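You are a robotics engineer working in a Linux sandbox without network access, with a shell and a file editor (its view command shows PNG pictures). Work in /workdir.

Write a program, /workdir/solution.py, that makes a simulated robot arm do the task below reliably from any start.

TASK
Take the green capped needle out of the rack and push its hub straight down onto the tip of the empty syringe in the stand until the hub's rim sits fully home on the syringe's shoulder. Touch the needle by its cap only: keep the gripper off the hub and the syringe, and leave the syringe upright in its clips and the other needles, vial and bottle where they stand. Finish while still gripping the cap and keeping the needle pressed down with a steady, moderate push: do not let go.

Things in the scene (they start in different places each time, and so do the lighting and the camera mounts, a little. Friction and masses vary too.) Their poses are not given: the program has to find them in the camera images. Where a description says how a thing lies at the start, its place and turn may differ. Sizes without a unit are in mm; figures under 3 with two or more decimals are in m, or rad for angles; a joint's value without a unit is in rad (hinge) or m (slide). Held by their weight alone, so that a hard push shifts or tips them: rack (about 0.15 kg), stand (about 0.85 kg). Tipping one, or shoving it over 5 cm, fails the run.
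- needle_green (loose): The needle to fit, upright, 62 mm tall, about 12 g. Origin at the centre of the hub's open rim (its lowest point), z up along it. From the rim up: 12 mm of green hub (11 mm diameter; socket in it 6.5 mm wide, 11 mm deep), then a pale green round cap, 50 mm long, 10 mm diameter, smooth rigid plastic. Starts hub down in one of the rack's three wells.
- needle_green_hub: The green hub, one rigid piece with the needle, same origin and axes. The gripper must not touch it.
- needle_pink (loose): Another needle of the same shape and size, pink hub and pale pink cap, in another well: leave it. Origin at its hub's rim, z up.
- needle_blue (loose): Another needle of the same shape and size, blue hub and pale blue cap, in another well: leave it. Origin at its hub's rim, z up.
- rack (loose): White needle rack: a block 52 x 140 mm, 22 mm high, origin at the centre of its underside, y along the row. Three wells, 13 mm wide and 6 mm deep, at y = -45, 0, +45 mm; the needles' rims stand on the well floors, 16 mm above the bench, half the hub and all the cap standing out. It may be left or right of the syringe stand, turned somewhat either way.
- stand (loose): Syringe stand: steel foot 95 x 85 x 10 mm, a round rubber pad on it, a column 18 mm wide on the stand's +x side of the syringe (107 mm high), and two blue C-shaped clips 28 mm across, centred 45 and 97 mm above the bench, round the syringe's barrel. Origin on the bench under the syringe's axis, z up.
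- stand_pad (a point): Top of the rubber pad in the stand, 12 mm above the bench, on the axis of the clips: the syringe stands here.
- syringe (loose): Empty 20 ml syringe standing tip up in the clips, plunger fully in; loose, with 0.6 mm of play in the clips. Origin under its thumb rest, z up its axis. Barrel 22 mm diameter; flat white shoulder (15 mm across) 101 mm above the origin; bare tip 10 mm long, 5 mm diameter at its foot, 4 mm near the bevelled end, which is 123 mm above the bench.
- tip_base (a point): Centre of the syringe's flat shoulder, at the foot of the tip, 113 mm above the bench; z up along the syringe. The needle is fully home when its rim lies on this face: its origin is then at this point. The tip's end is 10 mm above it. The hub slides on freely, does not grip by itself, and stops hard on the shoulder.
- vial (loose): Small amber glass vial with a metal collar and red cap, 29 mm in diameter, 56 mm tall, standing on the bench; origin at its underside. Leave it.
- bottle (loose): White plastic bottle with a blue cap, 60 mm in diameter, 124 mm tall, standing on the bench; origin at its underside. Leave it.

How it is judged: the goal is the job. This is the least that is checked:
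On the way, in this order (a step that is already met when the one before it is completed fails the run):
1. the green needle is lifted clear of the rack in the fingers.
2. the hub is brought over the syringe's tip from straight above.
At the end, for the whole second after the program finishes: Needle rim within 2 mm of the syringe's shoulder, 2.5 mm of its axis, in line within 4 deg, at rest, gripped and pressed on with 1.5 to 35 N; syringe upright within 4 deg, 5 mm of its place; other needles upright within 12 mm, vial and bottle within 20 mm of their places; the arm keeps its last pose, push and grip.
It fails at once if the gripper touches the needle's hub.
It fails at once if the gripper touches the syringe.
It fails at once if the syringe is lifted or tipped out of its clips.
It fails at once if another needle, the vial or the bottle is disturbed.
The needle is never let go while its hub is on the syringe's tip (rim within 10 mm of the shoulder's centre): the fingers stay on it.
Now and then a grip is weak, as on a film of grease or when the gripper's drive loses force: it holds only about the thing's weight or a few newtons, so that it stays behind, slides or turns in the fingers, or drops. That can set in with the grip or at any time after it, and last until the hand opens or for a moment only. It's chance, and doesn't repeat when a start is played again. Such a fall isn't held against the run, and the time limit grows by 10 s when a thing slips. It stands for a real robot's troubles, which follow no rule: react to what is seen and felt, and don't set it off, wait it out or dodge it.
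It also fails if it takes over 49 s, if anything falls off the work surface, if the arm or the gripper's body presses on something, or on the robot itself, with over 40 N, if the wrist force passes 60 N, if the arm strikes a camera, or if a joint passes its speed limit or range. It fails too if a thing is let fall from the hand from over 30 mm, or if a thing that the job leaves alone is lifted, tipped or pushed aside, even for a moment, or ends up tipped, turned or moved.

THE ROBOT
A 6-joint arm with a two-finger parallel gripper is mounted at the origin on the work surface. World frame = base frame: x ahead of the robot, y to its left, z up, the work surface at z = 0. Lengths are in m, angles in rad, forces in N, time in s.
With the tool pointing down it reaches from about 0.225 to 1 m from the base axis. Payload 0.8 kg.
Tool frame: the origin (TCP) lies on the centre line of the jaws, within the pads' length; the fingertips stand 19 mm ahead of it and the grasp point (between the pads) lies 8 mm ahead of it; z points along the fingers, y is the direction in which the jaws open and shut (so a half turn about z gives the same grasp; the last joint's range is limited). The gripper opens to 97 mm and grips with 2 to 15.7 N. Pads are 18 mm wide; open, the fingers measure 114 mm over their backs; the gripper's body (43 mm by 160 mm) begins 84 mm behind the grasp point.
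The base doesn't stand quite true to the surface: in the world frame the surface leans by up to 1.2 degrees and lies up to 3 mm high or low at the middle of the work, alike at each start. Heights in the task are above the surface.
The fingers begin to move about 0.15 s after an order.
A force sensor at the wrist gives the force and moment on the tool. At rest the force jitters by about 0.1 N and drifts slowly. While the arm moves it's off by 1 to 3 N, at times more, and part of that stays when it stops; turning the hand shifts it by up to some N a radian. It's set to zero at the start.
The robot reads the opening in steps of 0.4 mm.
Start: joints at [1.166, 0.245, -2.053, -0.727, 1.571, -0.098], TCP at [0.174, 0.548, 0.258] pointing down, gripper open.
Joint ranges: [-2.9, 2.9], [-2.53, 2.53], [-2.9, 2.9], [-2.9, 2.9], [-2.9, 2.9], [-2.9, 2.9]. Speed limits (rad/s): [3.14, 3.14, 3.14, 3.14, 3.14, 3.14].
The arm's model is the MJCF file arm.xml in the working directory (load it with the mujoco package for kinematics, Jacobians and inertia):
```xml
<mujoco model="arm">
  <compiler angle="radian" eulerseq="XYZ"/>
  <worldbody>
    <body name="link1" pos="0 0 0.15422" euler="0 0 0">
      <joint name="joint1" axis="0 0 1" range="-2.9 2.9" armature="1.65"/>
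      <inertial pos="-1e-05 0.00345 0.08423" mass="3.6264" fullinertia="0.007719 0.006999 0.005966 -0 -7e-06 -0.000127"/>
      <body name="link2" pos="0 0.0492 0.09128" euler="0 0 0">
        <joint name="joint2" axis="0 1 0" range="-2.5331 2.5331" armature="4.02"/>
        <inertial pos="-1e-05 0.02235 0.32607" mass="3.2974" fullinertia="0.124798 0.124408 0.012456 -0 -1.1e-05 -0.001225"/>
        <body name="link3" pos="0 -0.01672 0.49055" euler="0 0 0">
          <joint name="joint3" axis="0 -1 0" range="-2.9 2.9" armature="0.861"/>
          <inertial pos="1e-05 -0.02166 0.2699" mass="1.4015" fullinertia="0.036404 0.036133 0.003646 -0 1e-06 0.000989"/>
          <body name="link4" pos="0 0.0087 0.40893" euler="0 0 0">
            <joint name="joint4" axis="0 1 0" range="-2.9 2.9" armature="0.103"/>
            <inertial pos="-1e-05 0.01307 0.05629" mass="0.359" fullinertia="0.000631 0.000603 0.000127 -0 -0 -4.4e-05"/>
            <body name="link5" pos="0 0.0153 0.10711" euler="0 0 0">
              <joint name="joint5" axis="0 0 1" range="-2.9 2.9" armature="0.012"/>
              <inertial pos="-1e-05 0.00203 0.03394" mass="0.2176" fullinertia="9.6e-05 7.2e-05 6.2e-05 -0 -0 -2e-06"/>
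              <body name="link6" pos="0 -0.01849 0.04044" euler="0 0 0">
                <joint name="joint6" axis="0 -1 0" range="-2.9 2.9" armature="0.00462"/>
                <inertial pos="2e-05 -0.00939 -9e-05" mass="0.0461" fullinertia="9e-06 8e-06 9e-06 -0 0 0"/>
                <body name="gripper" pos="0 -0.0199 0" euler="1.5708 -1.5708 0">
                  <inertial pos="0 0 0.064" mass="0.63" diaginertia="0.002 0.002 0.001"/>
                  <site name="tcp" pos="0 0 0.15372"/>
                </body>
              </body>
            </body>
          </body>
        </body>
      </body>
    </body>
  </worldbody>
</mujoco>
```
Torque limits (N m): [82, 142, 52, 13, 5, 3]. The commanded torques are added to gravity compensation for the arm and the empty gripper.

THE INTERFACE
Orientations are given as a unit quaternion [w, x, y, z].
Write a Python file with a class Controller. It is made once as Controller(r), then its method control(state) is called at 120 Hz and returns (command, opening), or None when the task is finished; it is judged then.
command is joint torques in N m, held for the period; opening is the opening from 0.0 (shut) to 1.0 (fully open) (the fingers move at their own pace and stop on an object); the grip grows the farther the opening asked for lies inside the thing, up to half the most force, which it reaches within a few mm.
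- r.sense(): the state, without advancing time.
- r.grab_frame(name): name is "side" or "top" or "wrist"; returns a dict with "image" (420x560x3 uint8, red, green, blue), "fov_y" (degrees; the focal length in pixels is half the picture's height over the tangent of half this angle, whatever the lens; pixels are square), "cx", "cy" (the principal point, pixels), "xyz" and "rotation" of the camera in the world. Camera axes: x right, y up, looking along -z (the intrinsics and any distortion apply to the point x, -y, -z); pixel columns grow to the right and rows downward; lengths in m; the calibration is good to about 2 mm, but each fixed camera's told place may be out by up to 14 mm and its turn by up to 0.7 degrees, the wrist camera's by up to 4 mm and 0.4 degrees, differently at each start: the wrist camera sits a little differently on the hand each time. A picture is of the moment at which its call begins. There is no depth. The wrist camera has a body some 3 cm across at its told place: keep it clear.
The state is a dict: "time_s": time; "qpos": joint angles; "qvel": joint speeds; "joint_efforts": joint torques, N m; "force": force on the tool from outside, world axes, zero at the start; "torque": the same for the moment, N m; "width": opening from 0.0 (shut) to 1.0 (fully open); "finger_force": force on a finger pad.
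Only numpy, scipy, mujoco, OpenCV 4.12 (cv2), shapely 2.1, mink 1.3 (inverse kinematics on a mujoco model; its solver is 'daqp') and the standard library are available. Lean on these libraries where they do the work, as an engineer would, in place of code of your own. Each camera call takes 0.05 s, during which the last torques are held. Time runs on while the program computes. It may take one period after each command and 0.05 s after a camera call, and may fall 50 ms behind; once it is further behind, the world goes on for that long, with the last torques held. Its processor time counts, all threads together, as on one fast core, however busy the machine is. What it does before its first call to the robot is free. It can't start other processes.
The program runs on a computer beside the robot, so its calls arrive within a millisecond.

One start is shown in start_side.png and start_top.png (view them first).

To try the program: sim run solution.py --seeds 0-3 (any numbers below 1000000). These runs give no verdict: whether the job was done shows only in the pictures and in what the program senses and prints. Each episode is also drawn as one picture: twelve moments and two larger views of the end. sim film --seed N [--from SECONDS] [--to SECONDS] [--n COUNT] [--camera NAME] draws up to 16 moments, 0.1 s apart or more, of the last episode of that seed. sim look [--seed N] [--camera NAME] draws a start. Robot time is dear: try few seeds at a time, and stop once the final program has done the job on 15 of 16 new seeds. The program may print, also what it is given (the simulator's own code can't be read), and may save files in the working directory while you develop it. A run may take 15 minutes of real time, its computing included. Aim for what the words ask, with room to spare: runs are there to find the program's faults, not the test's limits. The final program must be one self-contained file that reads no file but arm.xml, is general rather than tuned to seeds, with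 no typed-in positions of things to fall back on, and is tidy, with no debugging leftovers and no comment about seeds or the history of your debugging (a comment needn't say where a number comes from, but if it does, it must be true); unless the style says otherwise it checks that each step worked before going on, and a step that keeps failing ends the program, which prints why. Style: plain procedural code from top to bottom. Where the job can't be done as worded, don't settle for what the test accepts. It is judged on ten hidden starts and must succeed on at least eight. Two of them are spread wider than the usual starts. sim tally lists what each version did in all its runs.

View /workdir/start_side.png

View /workdir/start_top.png

```bash
cd /workdir; ls -la; cat arm.xml; sim --help; nproc
```

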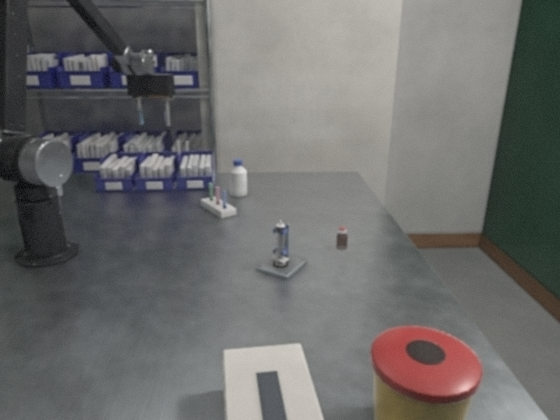

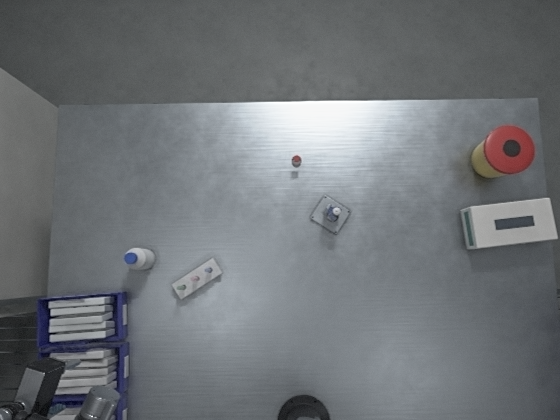

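```text
total 572
drwxr-xr-x  3 agent agent   4096 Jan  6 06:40 .
drwxr-xr-x 23 root  root    4096 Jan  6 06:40 ..
-rw-r--r--  1 agent agent   2066 Jan  1  1970 arm.xml
drwxr-xr-x  2 agent agent   4096 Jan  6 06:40 pics
-rw-r--r--  1 agent agent 297034 Jan  1  1970 start_side.png
-rw-r--r--  1 agent agent 269844 Jan  1  1970 start_top.png
<mujoco model="arm">
  <compiler angle="radian" eulerseq="XYZ"/>
  <worldbody>
    <body name="link1" pos="0 0 0.15422" euler="0 0 0">
      <joint name="joint1" axis="0 0 1" range="-2.9 2.9" armature="1.65"/>
      <inertial pos="-1e-05 0.00345 0.08423" mass="3.6264" fullinertia="0.007719 0.006999 0.005966 -0 -7e-06 -0.000127"/>
      <body name="link2" pos="0 0.0492 0.09128" euler="0 0 0">
        <joint name="joint2" axis="0 1 0" range="-2.5331 2.5331" armature="4.02"/>
        <inertial pos="-1e-05 0.02235 0.32607" mass="3.2974" fullinertia="0.124798 0.124408 0.012456 -0 -1.1e-05 -0.001225"/>
        <body name="link3" pos="0 -0.01672 0.49055" euler="0 0 0">
          <joint name="joint3" axis="0 -1 0" range="-2.9 2.9" armature="0.861"/>
          <inertial pos="1e-05 -0.02166 0.2699" mass="1.4015" fullinertia="0.036404 0.036133 0.003646 -0 1e-06 0.000989"/>
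          <body name="link4" pos="0 0.0087 0.40893" euler="0 0 0">
            <joint name="joint4" axis="0 1 0" range="-2.9 2.9" armature="0.103"/>
            <inertial pos="-1e-05 0.01307 0.05629" mass="0.359" fullinertia="0.000631 0.000603 0.000127 -0 -0 -4.4e-05"/>
            <body name="link5" pos="0 0.0153 0.10711" euler="0 0 0">
              <joint name="joint5" axis="0 0 1" range="-2.9 2.9" armature="0.012"/>
              <inertial pos="-1e-05 0.00203 0.03394" mass="0.2176" fullinertia="9.6e-05 7.2e-05 6.2e-05 -0 -0 -2e-06"/>
              <body name="link6" pos="0 -0.01849 0.04044" euler="0 0 0">
                <joint name="joint6" axis="0 -1 0" range="-2.9 2.9" armature="0.00462"/>
                <inertial pos="2e-05 -0.00939 -9e-05" mass="0.0461" fullinertia="9e-06 8e-06 9e-06 -0 0 0"/>
                <body name="gripper" pos="0 -0.0199 0" euler="1.5708 -1.5708 0">
                  <inertial pos="0 0 0.064" mass="0.63" diaginertia="0.002 0.002 0.001"/>
                  <site name="tcp" pos="0 0 0.15372"/>
                </body>
              </body>
            </body>
          </body>
        </body>
      </body>
    </body>
  </worldbody>
</mujoco>usage: sim [-h] {run,look,film,tally} ...

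positional arguments:
  {run,look,film,tally}

options:
  -h, --help            show this help message and exit
4
```

```bash
cd /workdir; sim run --help; sim look --help; sim film --help; sim tally --help; sim look --seed 0 --camera wrist; for s in 1 2 3 4 5 6 7 8; do sim look --seed $s --camera top; done; ls pics; python -c "import matplotlib; print(1)"; python --version
```

```text
usage: sim run [-h] [--seeds SEEDS] [--film] program

positional arguments:
  program

options:
  -h, --help     show this help message and exit
  --seeds SEEDS
  --film
usage: sim look [-h] [--seed SEED] [--camera CAMERA]

options:
  -h, --help       show this help message and exit
  --seed SEED
  --camera CAMERA
usage: sim film [-h] [--seed SEED] [--from START] [--to STOP] [--n N]
                [--camera CAMERA]

options:
  -h, --help       show this help message and exit
  --seed SEED
  --from START
  --to STOP
  --n N
  --camera CAMERA
usage: sim tally [-h] [program]

positional arguments:
  program

options:
  -h, --help  show this help message and exit
picture: /workdir/pics/look_1.png
picture: /workdir/pics/look_2.png
picture: /workdir/pics/look_3.png
picture: /workdir/pics/look_4.png
picture: /workdir/pics/look_5.png
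picture: /workdir/pics/look_6.png
picture: /workdir/pics/look_7.png
picture: /workdir/pics/look_8.png
picture: /workdir/pics/look_9.png
look_1.png
look_2.png
look_3.png
look_4.png
look_5.png
look_6.png
look_7.png
look_8.png
look_9.png
Python 3.13.15
Traceback (most recent call last):
  File "<string>", line 1, in <module>
    import matplotlib; print(1)
    ^^^^^^^^^^^^^^^^^
ModuleNotFoundError: No module named 'matplotlib'
```

```bash
cd /workdir; python -c "
import cv2,numpy as np
I=[cv2.imread(f'pics/look_{i}.png') for i in range(1,10)]
print([i.shape for i in I])
cv2.imwrite('m.png',np.vstack([np.hstack(I[k:k+3]) for k in (0,3,6)]))"
```

View /workdir/m.png

```text
[(420, 560, 3), (420, 560, 3), (420, 560, 3), (420, 560, 3), (420, 560, 3), (420, 560, 3), (420, 560, 3), (420, 560, 3), (420, 560, 3)]
```

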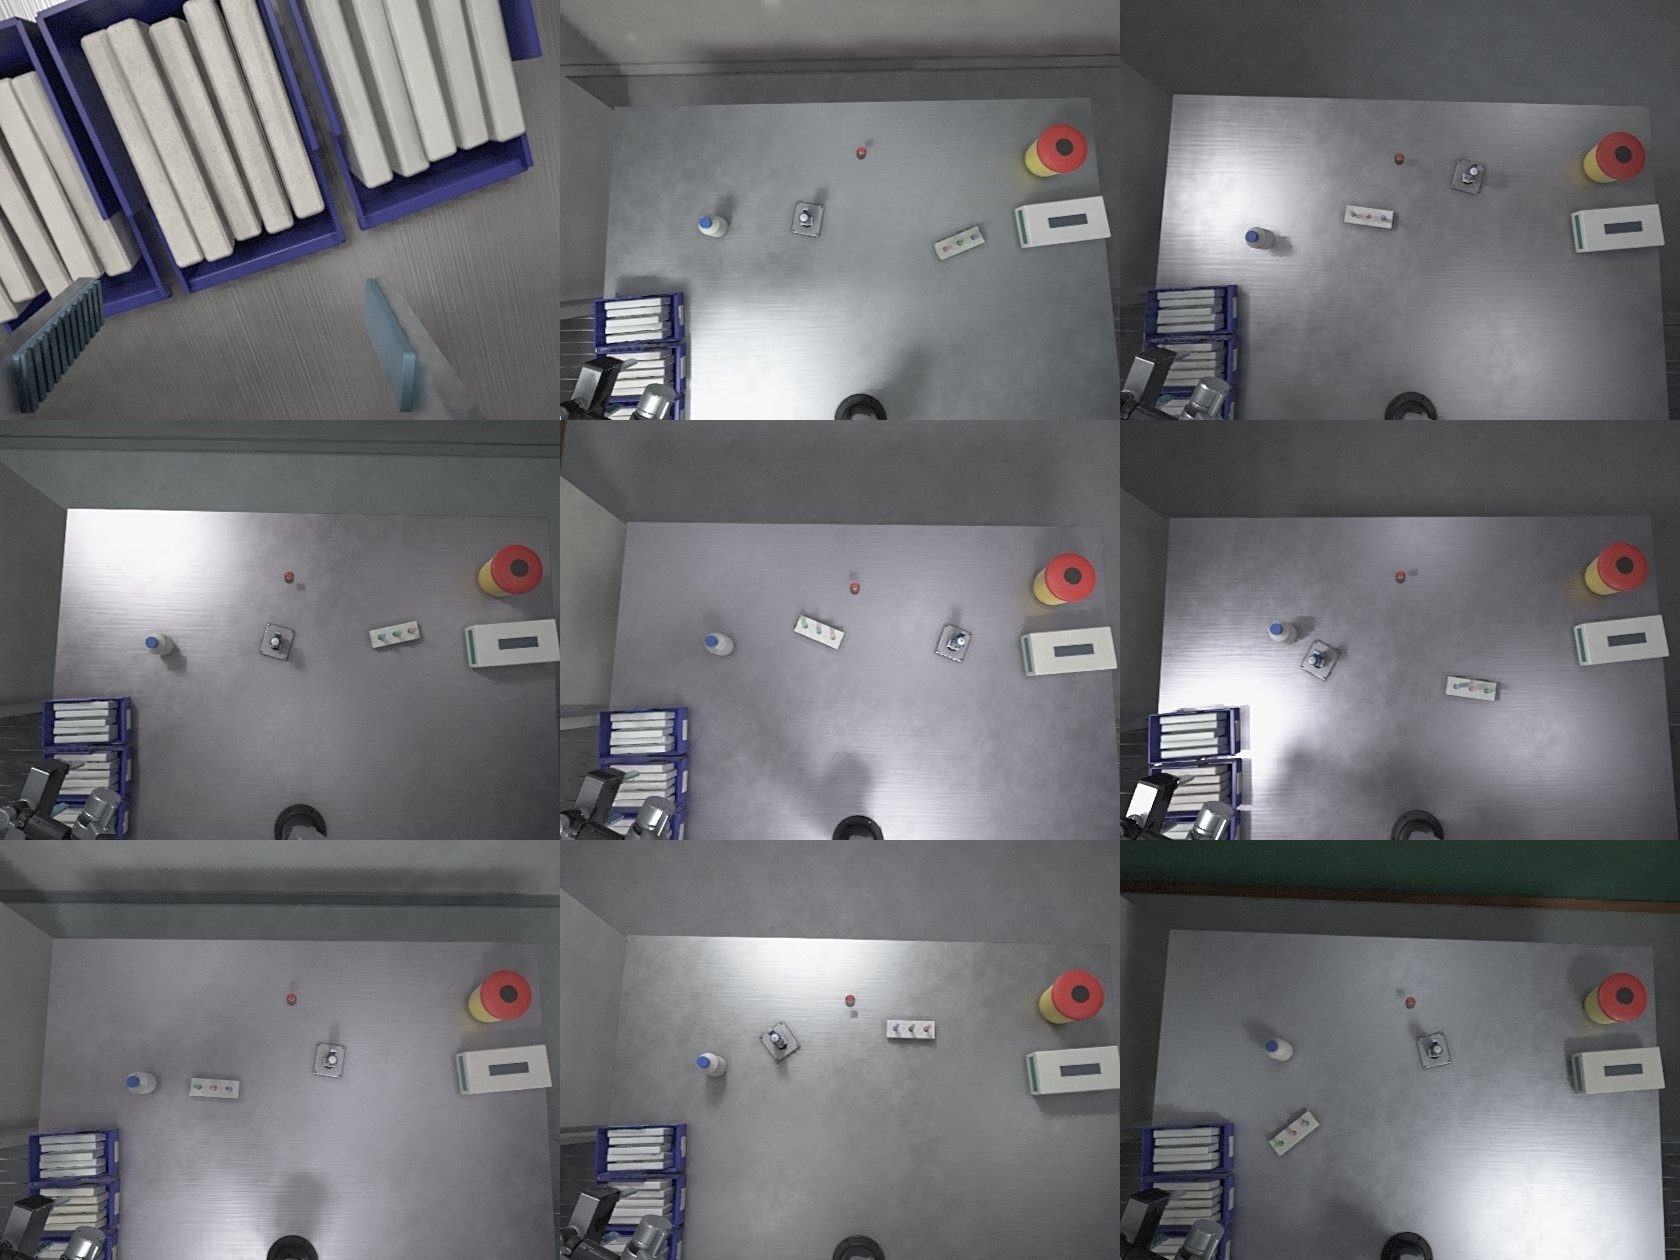

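```bash
cd /workdir; mkdir -p d; cat > probe0.py <<'E'
import numpy as np, mujoco, pickle
np.set_printoptions(precision=4,suppress=True)
class Controller:
    def __init__(s,r):
        s.r=r; m=mujoco.MjModel.from_xml_path('arm.xml'); d=mujoco.MjData(m)
        st=r.sense(); print(st); d.qpos[:]=st['qpos']; mujoco.mj_forward(m,d)
        R=d.site_xmat[0].reshape(3,3); p=d.site_xpos[0]; print(p,R)
        F={}
        for n in ('top','side','wrist'):
            f=r.grab_frame(n); F[n]=f; print(n,{k:v for k,v in f.items() if k!='image'})
        w,x,y,z=f['rotation'] if len(f['rotation'])==4 else (1,0,0,0)
        M=np.zeros(9); mujoco.mju_quat2Mat(M,np.array(f['rotation'],float)); print(R.T@(f['xyz']-p),R.T@M.reshape(3,3))
        pickle.dump(F,open('d/p0.pkl','wb'))
    def control(s,st):
        print(st); return None
E
sim run probe0.py --seeds 0-1
```

```text
seed 0: ran (1.45 s)
  peaks (forces smoothed over 0.04 s; joint_speed as a share of its limit): {'wrist_N': 0.04, 'joint_speed': 0.0}
  printed:
    {'time_s': 0.0, 'qpos': array([ 1.1656,  0.2458, -2.0532, -0.7262,  1.5708, -0.0984]), 'qvel': array([ 0.0015, -0.0009, -0.0031, -0.0013, -0.0025, -0.0001]), 'joint_efforts': array([ -0.1064, -13.8867,   7.8909,  -1.4905,  -0.0098,   0.0056]), 'force': array([0., 0., 0.]), 'torque': array([-0.0001, -0.0012,  0.0007]), 'finger_force': 0.0, 'width': 0.9991714995857498}
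    [0.1735 0.5477 0.2567] [[ 0.302   0.9533 -0.0008]
     [ 0.9533 -0.302  -0.0019]
     [-0.002  -0.0002 -1.    ]]
    top {'fov_y': 53.546051157622124, 'cx': 286.0926379601342, 'cy': 213.3359901382261, 'xyz': array([0.4492, 0.002 , 1.2295]), 'rotation': array([-0.7008, -0.0479,  0.0361,  0.7108])}
    side {'fov_y': 49.98552560341341, 'cx': 276.09095922225384, 'cy': 207.3438682724353, 'xyz': array([ 0.5626, -1.0554,  0.4691]), 'rotation': array([ 0.8153,  0.579 , -0.0046, -0.008 ])}
    wrist {'fov_y': 50.6400311323315, 'cx': 280.84707774209886, 'cy': 217.88700222698117, 'xyz': array([0.2117, 0.607 , 0.3898]), 'rotation': array([ 0.98  , -0.1278,  0.0201, -0.1515])}
    [ 0.0678  0.0185 -0.1332] [[-0.0001  0.967   0.2547]
     [ 1.     -0.0001  0.0005]
     [ 0.0005  0.2547 -0.967 ]]
    {'time_s': 0.15, 'qpos': array([ 1.1656,  0.2458, -2.0532, -0.7262,  1.5708, -0.0984]), 'qvel': array([-0.0005,  0.0014, -0.002 , -0.0016, -0.0002, -0.0006]), 'joint_efforts': array([ -0.1046, -13.9593,   7.9366,  -1.4791,  -0.0324,  -0.0033]), 'force': array([-0.0123,  0.0394, -0.0329]), 'torque': array([-0.0042,  0.0129,  0.0062]), 'finger_force': 0.0, 'width': 0.9991714995857498}
seed 1: ran (1.45 s)
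  peaks (forces smoothed over 0.04 s; joint_speed as a share of its limit): {'wrist_N': 0.04, 'joint_speed': 0.0}
  printed:
    {'time_s': 0.0, 'qpos': array([ 1.1656,  0.2458, -2.0532, -0.7262,  1.5708, -0.0984]), 'qvel': array([-0.0006,  0.0006, -0.0026, -0.0001,  0.0033,  0.0026]), 'joint_efforts': array([ -0.1034, -13.9049,   7.8978,  -1.4884,   0.0056,   0.013 ]), 'force': array([0., 0., 0.]), 'torque': array([0.0134, 0.009 , 0.0051]), 'finger_force': 0.0, 'width': 0.9991714995857498}
    [0.1735 0.5477 0.2567] [[ 0.302   0.9533 -0.0008]
     [ 0.9533 -0.302  -0.0019]
     [-0.002  -0.0002 -1.    ]]
    top {'fov_y': 53.546051157622124, 'cx': 286.0926379601342, 'cy': 213.3359901382261, 'xyz': array([0.4219, 0.0154, 1.2446]), 'rotation': array([-0.6979, -0.0547,  0.0362,  0.7132])}
    side {'fov_y': 49.98552560341341, 'cx': 276.09095922225384, 'cy': 207.3438682724353, 'xyz': array([ 0.5625, -1.0421,  0.4847]), 'rotation': array([ 0.8205,  0.5711,  0.0048, -0.0234])}
    wrist {'fov_y': 50.6400311323315, 'cx': 280.84707774209886, 'cy': 217.88700222698117, 'xyz': array([0.2117, 0.607 , 0.3898]), 'rotation': array([ 0.98  , -0.1278,  0.0201, -0.1515])}
    [ 0.0678  0.0185 -0.1332] [[-0.      0.967   0.2547]
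     [ 1.     -0.0001  0.0005]
     [ 0.0005  0.2547 -0.967 ]]
    {'time_s': 0.15, 'qpos': array([ 1.1656,  0.2458, -2.0532, -0.7262,  1.5708, -0.0984]), 'qvel': array([ 0.0051, -0.002 , -0.0006,  0.0002, -0.002 ,  0.0019]), 'joint_efforts': array([ -0.1105, -13.9677,   7.9276,  -1.487 ,   0.0188,   0.0097]), 'force': array([0.0301, 0.0055, 0.012 ]), 'torque': array([ 0.0089, -0.01  , -0.0046]), 'finger_force': 0.0, 'width': 0.9991714995857498}
2 run
```

```bash
cd /workdir; mkdir -p top side; for s in $(seq 0 39); do p=$(sim look --seed $s --camera top | awk '{print $2}'); mv $p top/$s.png; done; for s in $(seq 0 5); do p=$(sim look --seed $s --camera side | awk '{print $2}'); mv $p side/$s.png; done; python -c "
import cv2,numpy as np
I=[cv2.imread(f'top/{i}.png')[120:330,90:480] for i in range(40)]
cv2.imwrite('m.png',np.vstack([np.hstack(I[k:k+5]) for k in range(0,40,5)]))
I=[cv2.resize(cv2.imread(f'top/{i}.png')[140:310,140:440],None,fx=3,fy=3,interpolation=cv2.INTER_CUBIC) for i in range(6)]
cv2.imwrite('m2.png',np.vstack([np.hstack(I[k:k+2]) for k in range(0,6,2)]))
"
```

View /workdir/m.png

View /workdir/m2.png

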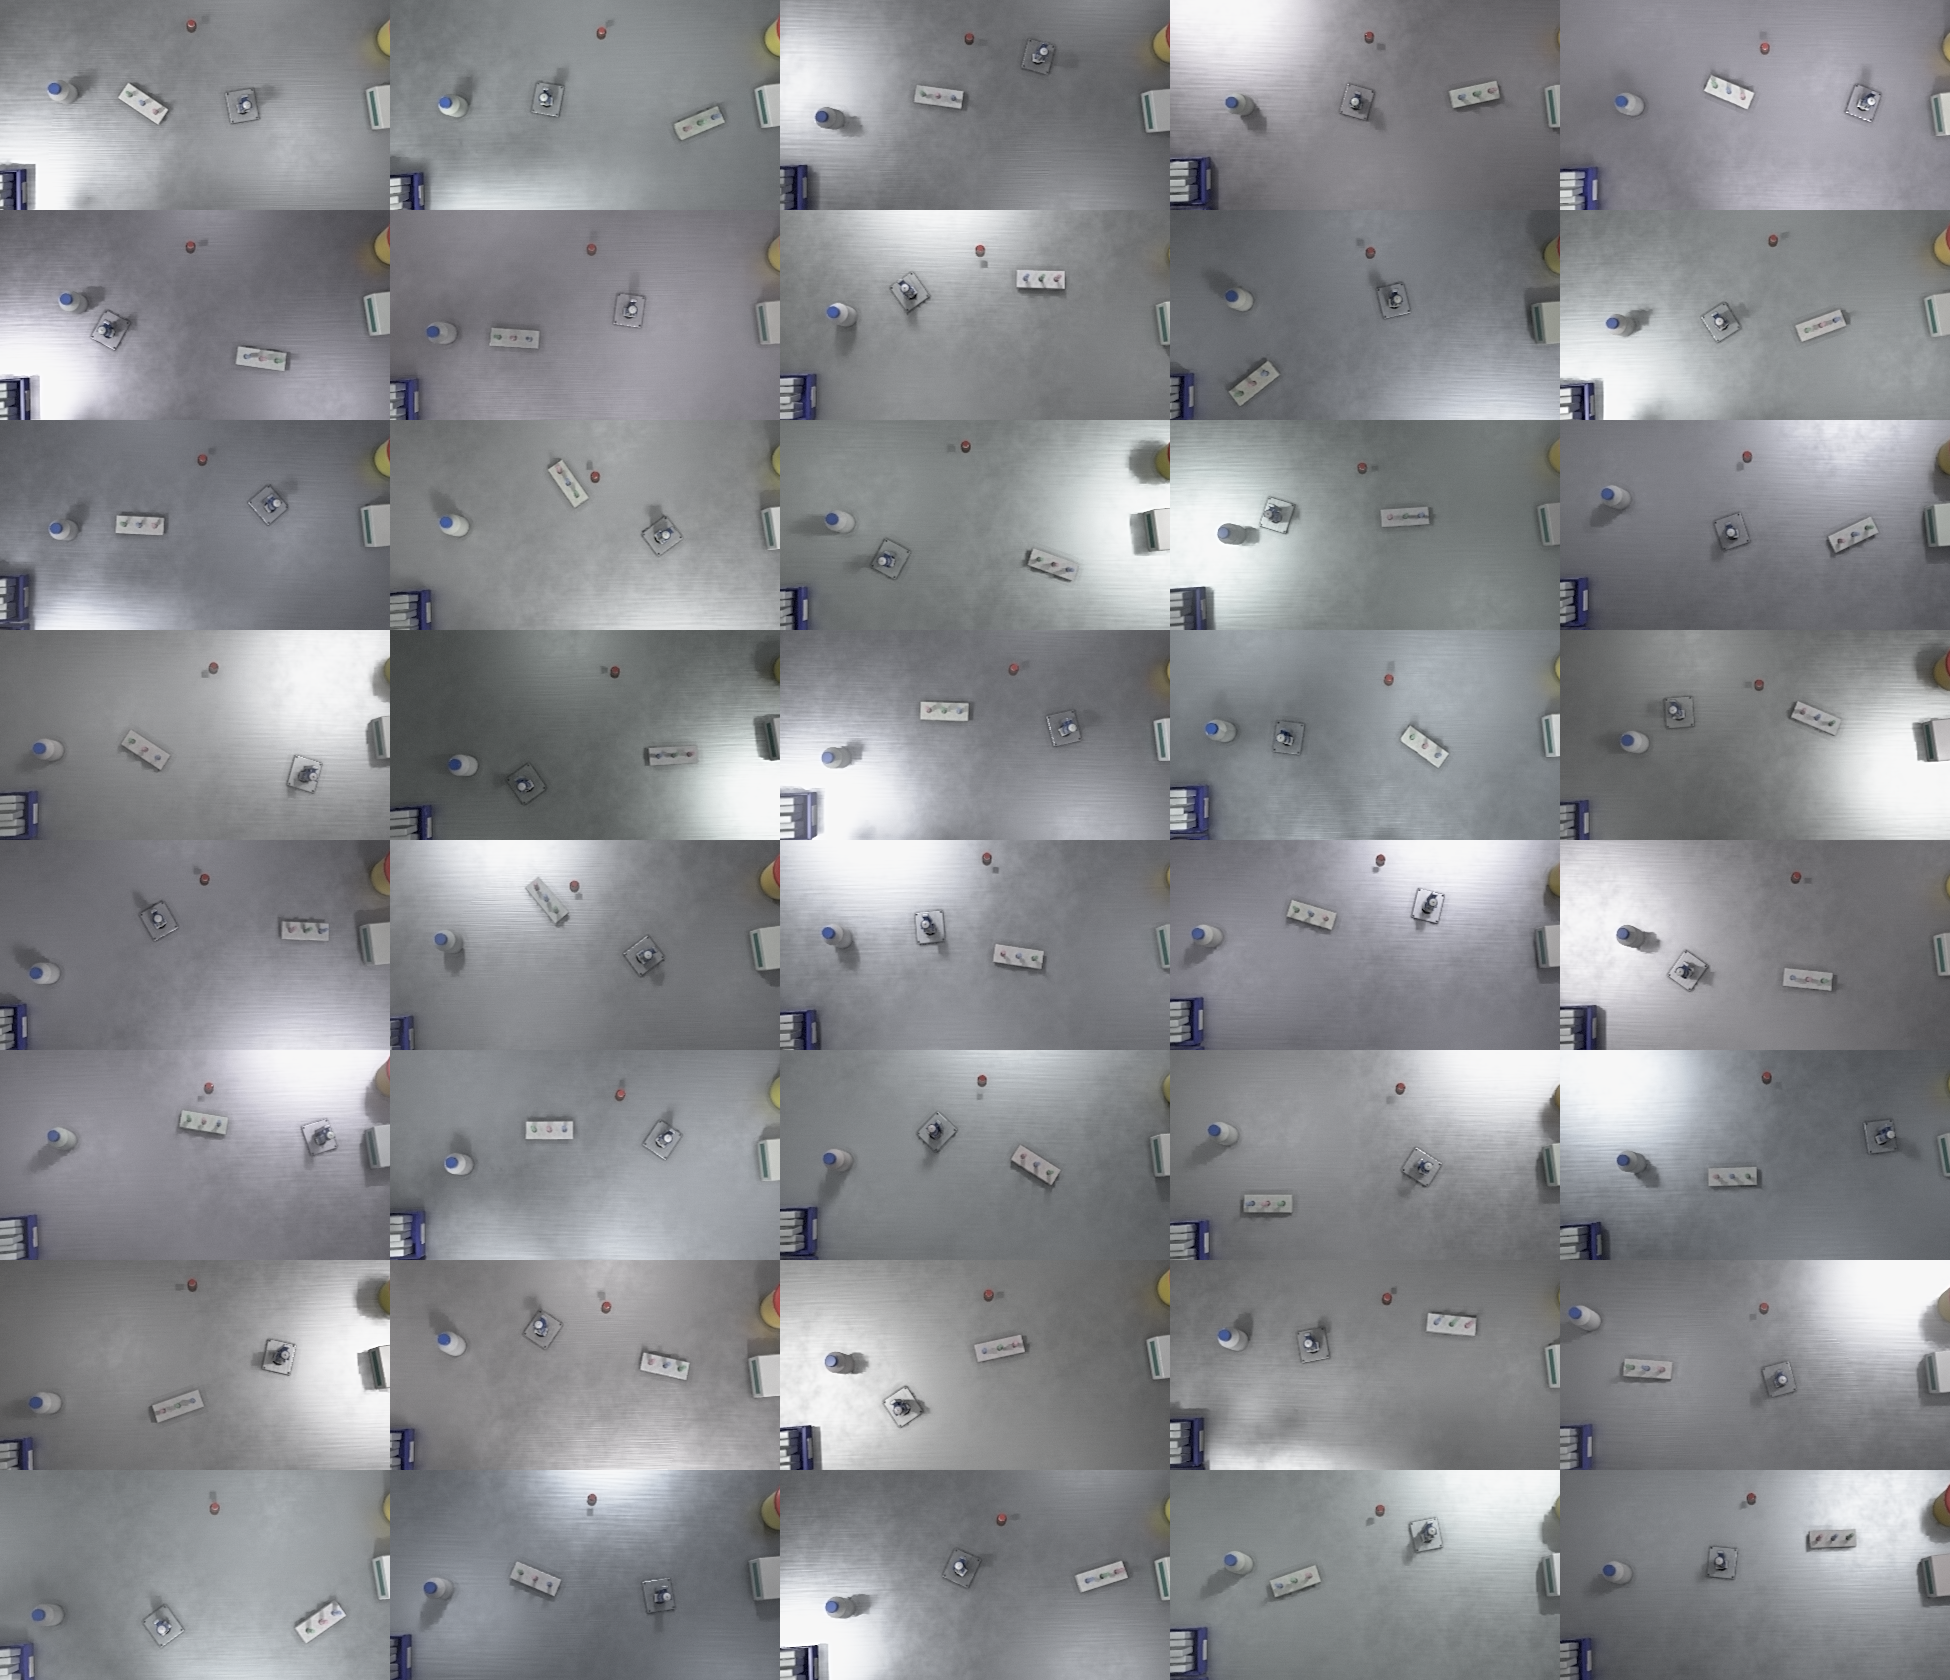

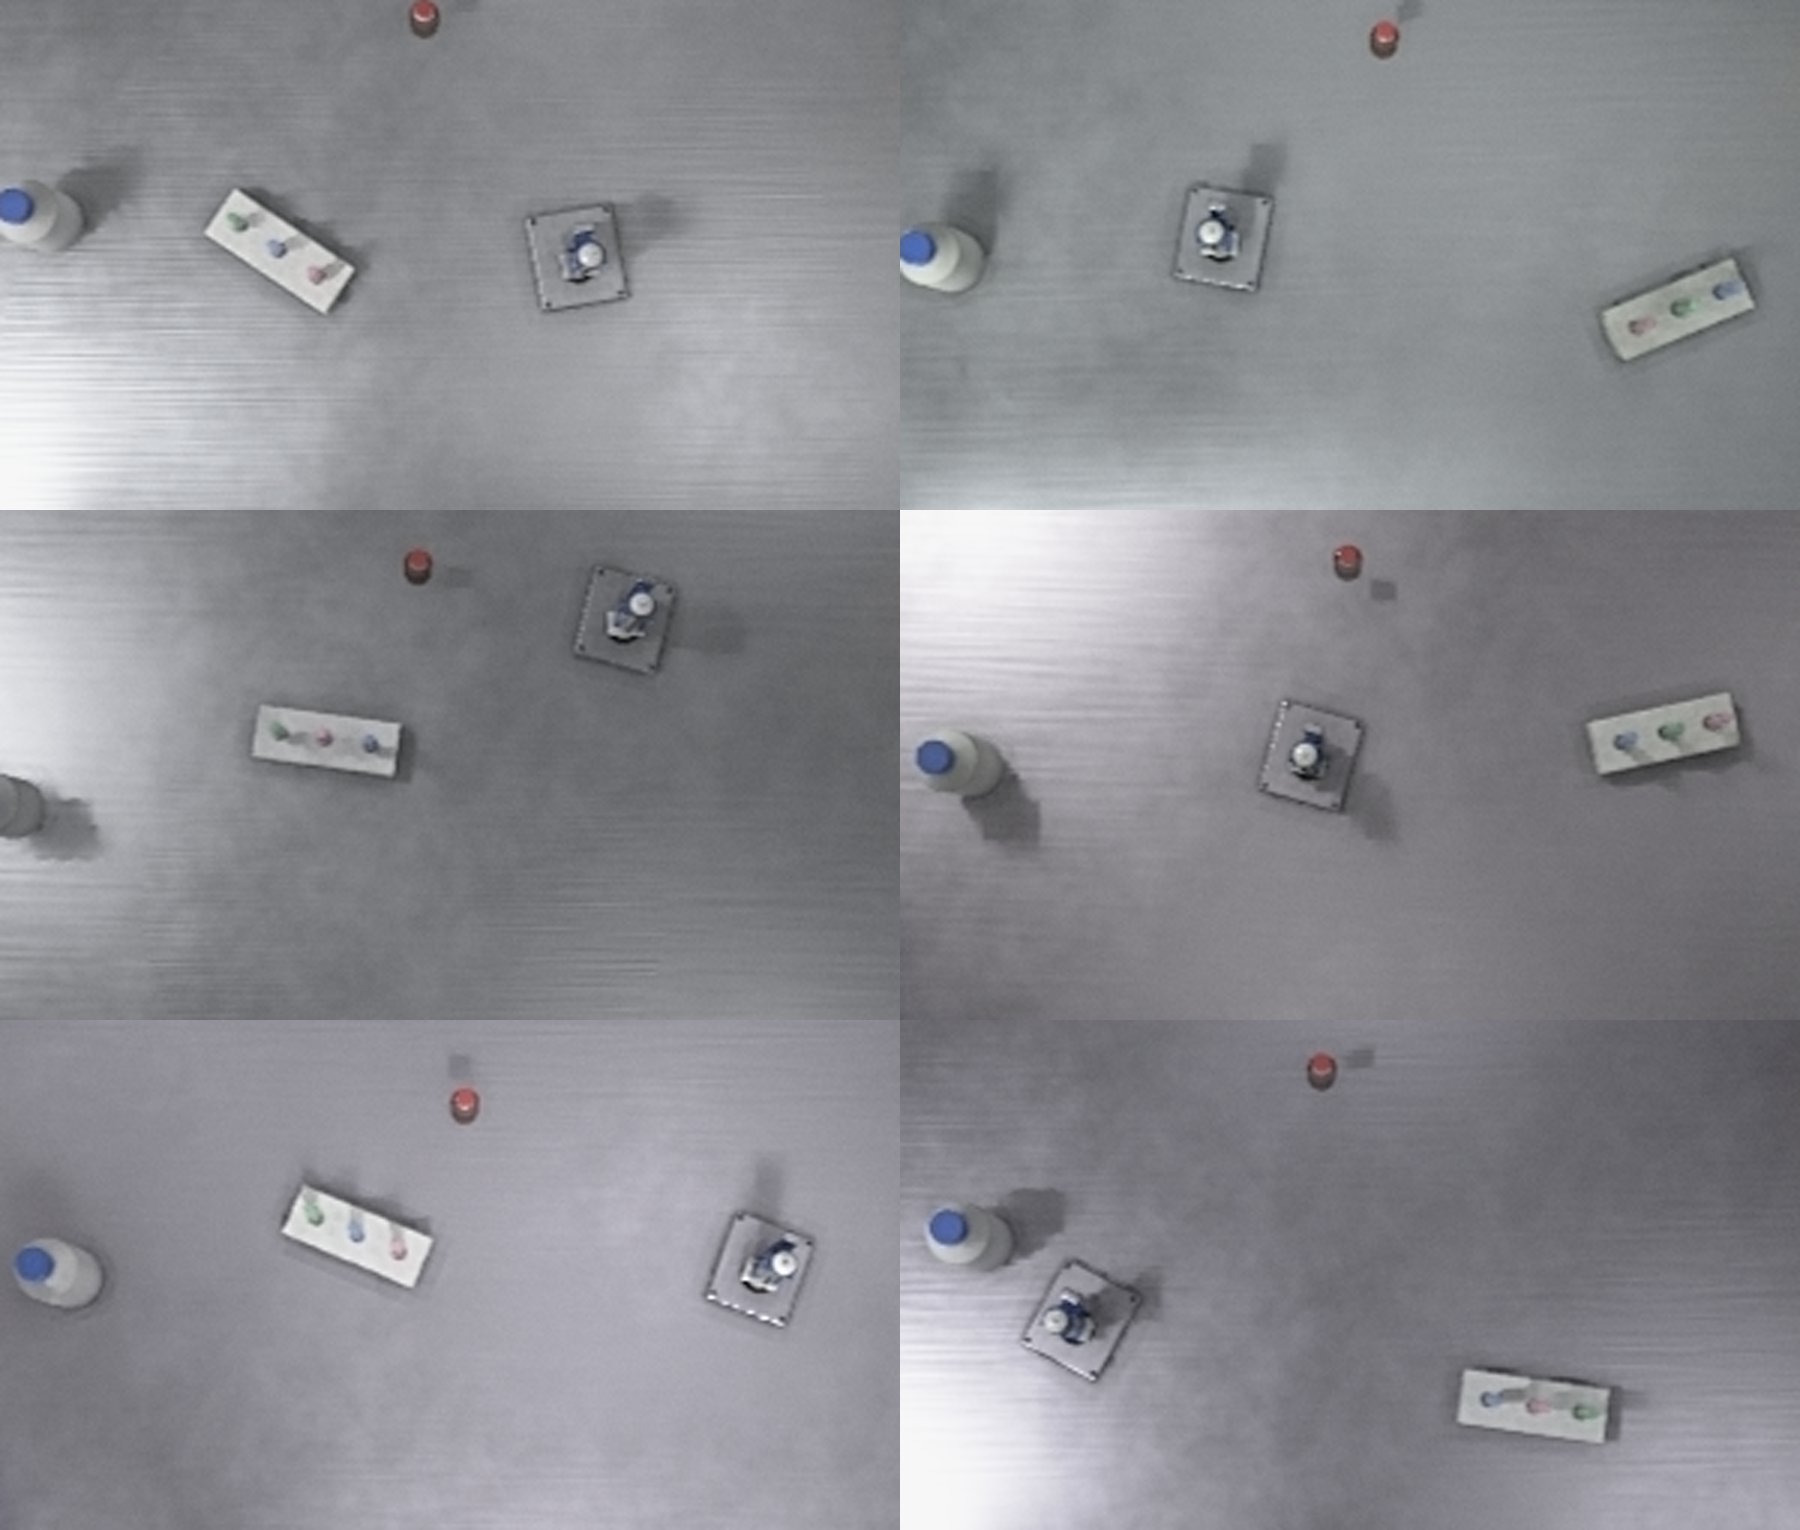

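```bash
cd /workdir; cat > t_top.py <<'E'
import numpy as np, cv2, itertools, time, pickle
from scipy.spatial.transform import Rotation as Rot
def project(cam,P):
    c=(np.asarray(P)-cam['p'])@cam['R']
    return np.stack([cam['cx']+cam['f']*c[...,0]/-c[...,2], cam['cy']+cam['f']*c[...,1]/c[...,2]],-1)
CELL=0.003
XS=np.arange(0.2,0.9,CELL); YS=np.arange(-0.6,0.6,CELL)
def plan_view(cam,z):
    X,Y=np.meshgrid(XS,YS,indexing='ij')
    uv=project(cam,np.stack([X,Y,np.full_like(X,z)],-1)).astype(np.float32)
    return cv2.remap(cam['image'],uv,None,cv2.INTER_LINEAR,borderMode=cv2.BORDER_REPLICATE)
def shifted(a,d):
    return cv2.warpAffine(a,np.float32([[1,0,-d[1]/CELL],[0,1,-d[0]/CELL]]),a.shape[::-1])
def blur(a,s): return cv2.GaussianBlur(a,(0,0),s)
def find_rack(cam):
    L=np.log(blur(plan_view(cam,0.04).astype(np.float32),0.8)+10)
    L=blur(L,0.6)-blur(L,4)
    r,g,b=L.transpose(2,0,1)
    maps=[g-np.maximum(r,b), r-g-np.maximum(b-r,0), b-r-np.maximum(g-b,0)*2]
    maps=[np.clip(cv2.dilate(m,np.ones((3,3))),0,0.08) for m in maps]
    best=[]
    for a in np.arange(0,np.pi,np.pi/24):
        d=0.045*np.array([np.cos(a),np.sin(a)])
        S=[[shifted(m,k*d) for k in(-1,0,1)] for m in maps]
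        for perm in itertools.permutations(range(3)):
            s=S[0][perm[0]]*S[1][perm[1]]*S[2][perm[2]]
            s=blur(s,1)
            i,j=np.unravel_index(s.argmax(),s.shape)
            best.append((s[i,j]**(1/3),XS[i],YS[j],a,perm[0]-1))
    best.sort(reverse=True)
    b=best[0]
    sec=max([c[0] for c in best if np.hypot(c[1]-b[1],c[2]-b[2])>0.1]+[0])
    return b,sec
def find_stand(cam):
    G=np.log(plan_view(cam,0.008).astype(np.float32).mean(2)+20)
    gx,gy=cv2.Sobel(G,cv2.CV_32F,0,1)/8,cv2.Sobel(G,cv2.CV_32F,1,0)/8
    L=np.log(plan_view(cam,0.07).astype(np.float32)+10); L=L-blur(L,12)
    blue=blur(np.clip(L[...,2]-L[...,0],0,0.3),4)
    S=np.zeros_like(G);A=np.zeros_like(G)
    for a in np.arange(0,np.pi/2,np.pi/24):
        u=np.array([np.cos(a),np.sin(a)]);v=np.array([-u[1],u[0]])
        sides=[]
        for n,t in((u,v),(v,u)):
            e=np.minimum(np.abs(gx*n[0]+gy*n[1]),0.08)-np.minimum(np.abs(gx*t[0]+gy*t[1]),0.08)
            K=np.zeros((31,31),np.float32)
            cv2.line(K,tuple(np.round(15+12*t[::-1]).astype(int)),tuple(np.round(15-12*t[::-1]).astype(int)),1,1)
            e=cv2.dilate(cv2.filter2D(e.astype(np.float32),-1,K/K.sum()),np.ones((3,3)))
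            sides+=[np.maximum(shifted(e,s*0.045*n),0.002) for s in(-1,1)]
        s=np.prod(sides,0)**.25
        S=np.maximum(S,s)
    S=blur(S,1)*blue
    i,j=np.unravel_index(S.argmax(),S.shape)
    s=S[i,j]; S[max(i-20,0):i+20,max(j-20,0):j+20]=0
    i2,j2=np.unravel_index(S.argmax(),S.shape)
    return (s*1e3,XS[i],YS[j]),(S.max()*1e3,XS[i2],YS[j2])
if __name__=='__main__':
  out=[]
  for s in range(40):
    im=cv2.imread(f'top/{s}.png')
    q=np.array([-0.7008, -0.0479,  0.0361,  0.7108])
    cam=dict(image=im[...,::-1].copy(),p=np.array([0.4492, 0.002 , 1.2295]),R=Rot.from_quat(q,scalar_first=True).as_matrix(),f=210/np.tan(np.radians(53.546/2)),cx=286.09,cy=213.3)
    t=time.time(); b,sec=find_rack(cam); t1=time.time(); st,s2=find_stand(cam)
    print(s,np.round(b,3),round(sec,3),np.round(st,3),np.round(s2,2),round(t1-t,2),round(time.time()-t1,2))
    d=0.045*np.array([np.cos(b[3]),np.sin(b[3])])
    for P,c in(([b[1],b[2],.04],(0,0,255)),([b[1]+d[0]*b[4],b[2]+d[1]*b[4],.04],(0,255,0)),([st[1],st[2],.01],(0,255,255))):
        cv2.circle(im,tuple(np.round(project(cam,P)).astype(int)),7,c,1)
    out.append(im[120:330,90:480])
  cv2.imwrite('m.png',np.vstack([np.hstack(out[k:k+5]) for k in range(0,40,5)]))
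E
python t_top.py
```

View /workdir/m.png

```text
0 [ 0.079  0.803 -0.558  2.618  1.   ] 0.058 [ 4.065  0.56  -0.111] [2.73 0.61 0.42] 0.15 0.49
1 [ 0.08   0.812 -0.555  2.487  1.   ] 0.062 [3.614 0.566 0.414] [2.85 0.58 0.13] 0.14 0.52
2 [ 0.079  0.791 -0.552  2.487  1.   ] 0.061 [2.897 0.527 0.456] [2.8  0.35 0.52] 0.15 0.49
3 [ 0.074  0.773 -0.579  3.011  1.   ] 0.057 [3.041 0.575 0.045] [2.72 0.28 0.59] 0.14 0.38
4 [ 0.079  0.734 -0.564  0.131 -1.   ] 0.059 [3.631 0.572 0.396] [ 3.36  0.57 -0.29] 0.11 0.38
5 [ 0.079  0.818 -0.555  2.487  1.   ] 0.063 [5.201 0.521 0.273] [2.89 0.61 0.39] 0.11 0.37
6 [ 0.077  0.74  -0.549  0.131 -1.   ] 0.051 [3.411 0.515 0.447] [1.89 0.34 0.51] 0.11 0.36
7 [ 0.069  0.758 -0.579  3.011  1.   ] 0.057 [3.215 0.569 0.42 ] [1.96 0.64 0.22] 0.12 0.44
8 [ 0.08   0.785 -0.552  2.487  1.   ] 0.046 [2.717 0.611 0.402] [ 2.49  0.61 -0.06] 0.13 0.47
9 [ 0.078  0.806 -0.549  2.618  1.   ] 0.057 [2.423 0.548 0.129] [2.39 0.33 0.51] 0.13 0.45
10 [ 0.08   0.806 -0.555  2.487  1.   ] 0.059 [ 4.407  0.617 -0.189] [3.11 0.55 0.41] 0.14 0.46
11 [ 0.079  0.755 -0.564  0.131 -1.   ] 0.057 [3.542 0.572 0.411] [ 2.86  0.53 -0.2 ] 0.13 0.45
12 [ 0.08   0.794 -0.555  2.487  1.   ] 0.063 [5.36  0.467 0.273] [3.06 0.58 0.43] 0.16 0.46
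13 [ 0.079  0.818 -0.567  2.487  1.   ] 0.055 [3.326 0.596 0.285] [2.12 0.25 0.6 ] 0.13 0.45
14 [ 0.079  0.761 -0.549  0.131 -1.   ] 0.06 [3.664 0.647 0.441] [2.81 0.55 0.1 ] 0.15 0.47
15 [ 0.076  0.752 -0.57   0.131 -1.   ] 0.054 [3.268 0.521 0.459] [ 2.81  0.45 -0.29] 0.15 0.47
16 [ 0.079  0.791 -0.57   2.749  1.   ] 0.056 [4.618 0.425 0.201] [3.24 0.48 0.38] 0.15 0.5
17 [ 0.077  0.758 -0.579  0.    -1.   ] 0.053 [ 4.722  0.578 -0.234] [1.83 0.5  0.43] 0.16 0.54
18 [ 0.079  0.758 -0.573  0.131 -1.   ] 0.058 [4.515 0.56  0.249] [3.69 0.58 0.45] 0.17 0.54
19 [ 0.079  0.794 -0.549  2.487  1.   ] 0.066 [2.828 0.545 0.381] [2.7  0.64 0.25] 0.18 0.49
20 [ 0.078  0.818 -0.546  2.487  1.   ] 0.052 [3.441 0.488 0.468] [2.37 0.64 0.14] 0.16 0.48
21 [ 0.079  0.803 -0.543  2.487  1.   ] 0.068 [3.217 0.584 0.429] [ 2.08  0.53 -0.15] 0.16 0.48
22 [ 0.072  0.785 -0.579  3.011  1.   ] 0.063 [3.248 0.599 0.435] [3.14 0.62 0.16] 0.15 0.51
23 [ 0.078  0.743 -0.567  0.    -1.   ] 0.056 [4.46  0.593 0.495] [ 2.48  0.68 -0.16] 0.17 0.49
24 [ 0.077  0.734 -0.576  0.131 -1.   ] 0.06 [4.588 0.491 0.222] [2.92 0.34 0.5 ] 0.17 0.51
25 [ 0.061  0.779 -0.546  0.262 -1.   ] 0.05 [3.152 0.611 0.42 ] [ 2.4   0.61 -0.34] 0.15 0.49
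26 [ 0.079  0.749 -0.558  0.    -1.   ] 0.059 [3.299 0.539 0.396] [2.22 0.26 0.6 ] 0.2 0.53
27 [ 0.078  0.758 -0.567  0.131 -1.   ] 0.06 [4.135 0.632 0.135] [3.78 0.55 0.43] 0.13 0.49
28 [ 0.079  0.728 -0.57   0.262 -1.   ] 0.066 [ 4.39   0.524 -0.135] [3.77 0.63 0.45] 0.2 0.51
29 [ 0.075  0.779 -0.582  0.    -1.   ] 0.058 [ 4.196  0.614 -0.342] [2.94 0.55 0.39] 0.16 0.5
30 [ 0.08   0.812 -0.564  2.487  1.   ] 0.054 [ 3.526  0.587 -0.219] [3.15 0.46 0.47] 0.11 0.58
31 [ 0.079  0.725 -0.528  0.131 -1.   ] 0.064 [5.565 0.671 0.147] [3.34 0.64 0.42] 0.21 0.47
32 [ 0.08   0.836 -0.561  2.618  1.   ] 0.028 [4.269 0.446 0.237] [2.43 0.35 0.52] 0.19 0.62
33 [ 0.073  0.779 -0.582  3.011  1.   ] 0.065 [3.759 0.626 0.177] [3.72 0.65 0.42] 0.27 0.78
34 [ 0.063  0.737 -0.552  0.131 -1.   ] 0.057 [4.306 0.71  0.537] [ 2.8   0.52 -0.04] 0.27 0.68
35 [ 0.078  0.761 -0.57   0.131 -1.   ] 0.059 [3.301 0.419 0.12 ] [3.24 0.45 0.46] 0.22 0.57
36 [ 0.076  0.719 -0.546  0.654  1.   ] 0.021 [3.613 0.524 0.456] [ 3.57  0.5  -0.19] 0.19 0.52
37 [ 0.079  0.758 -0.573  0.131 -1.   ] 0.063 [3.623 0.587 0.063] [2.98 0.47 0.42] 0.22 0.56
38 [ 0.067  0.761 -0.576  0.131 -1.   ] 0.057 [3.68  0.602 0.399] [ 2.92  0.68 -0.15] 0.2 0.55
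39 [ 0.079  0.752 -0.537  0.262 -1.   ] 0.056 [3.878 0.572 0.432] [ 2.83  0.76 -0.6 ] 0.21 0.52
```

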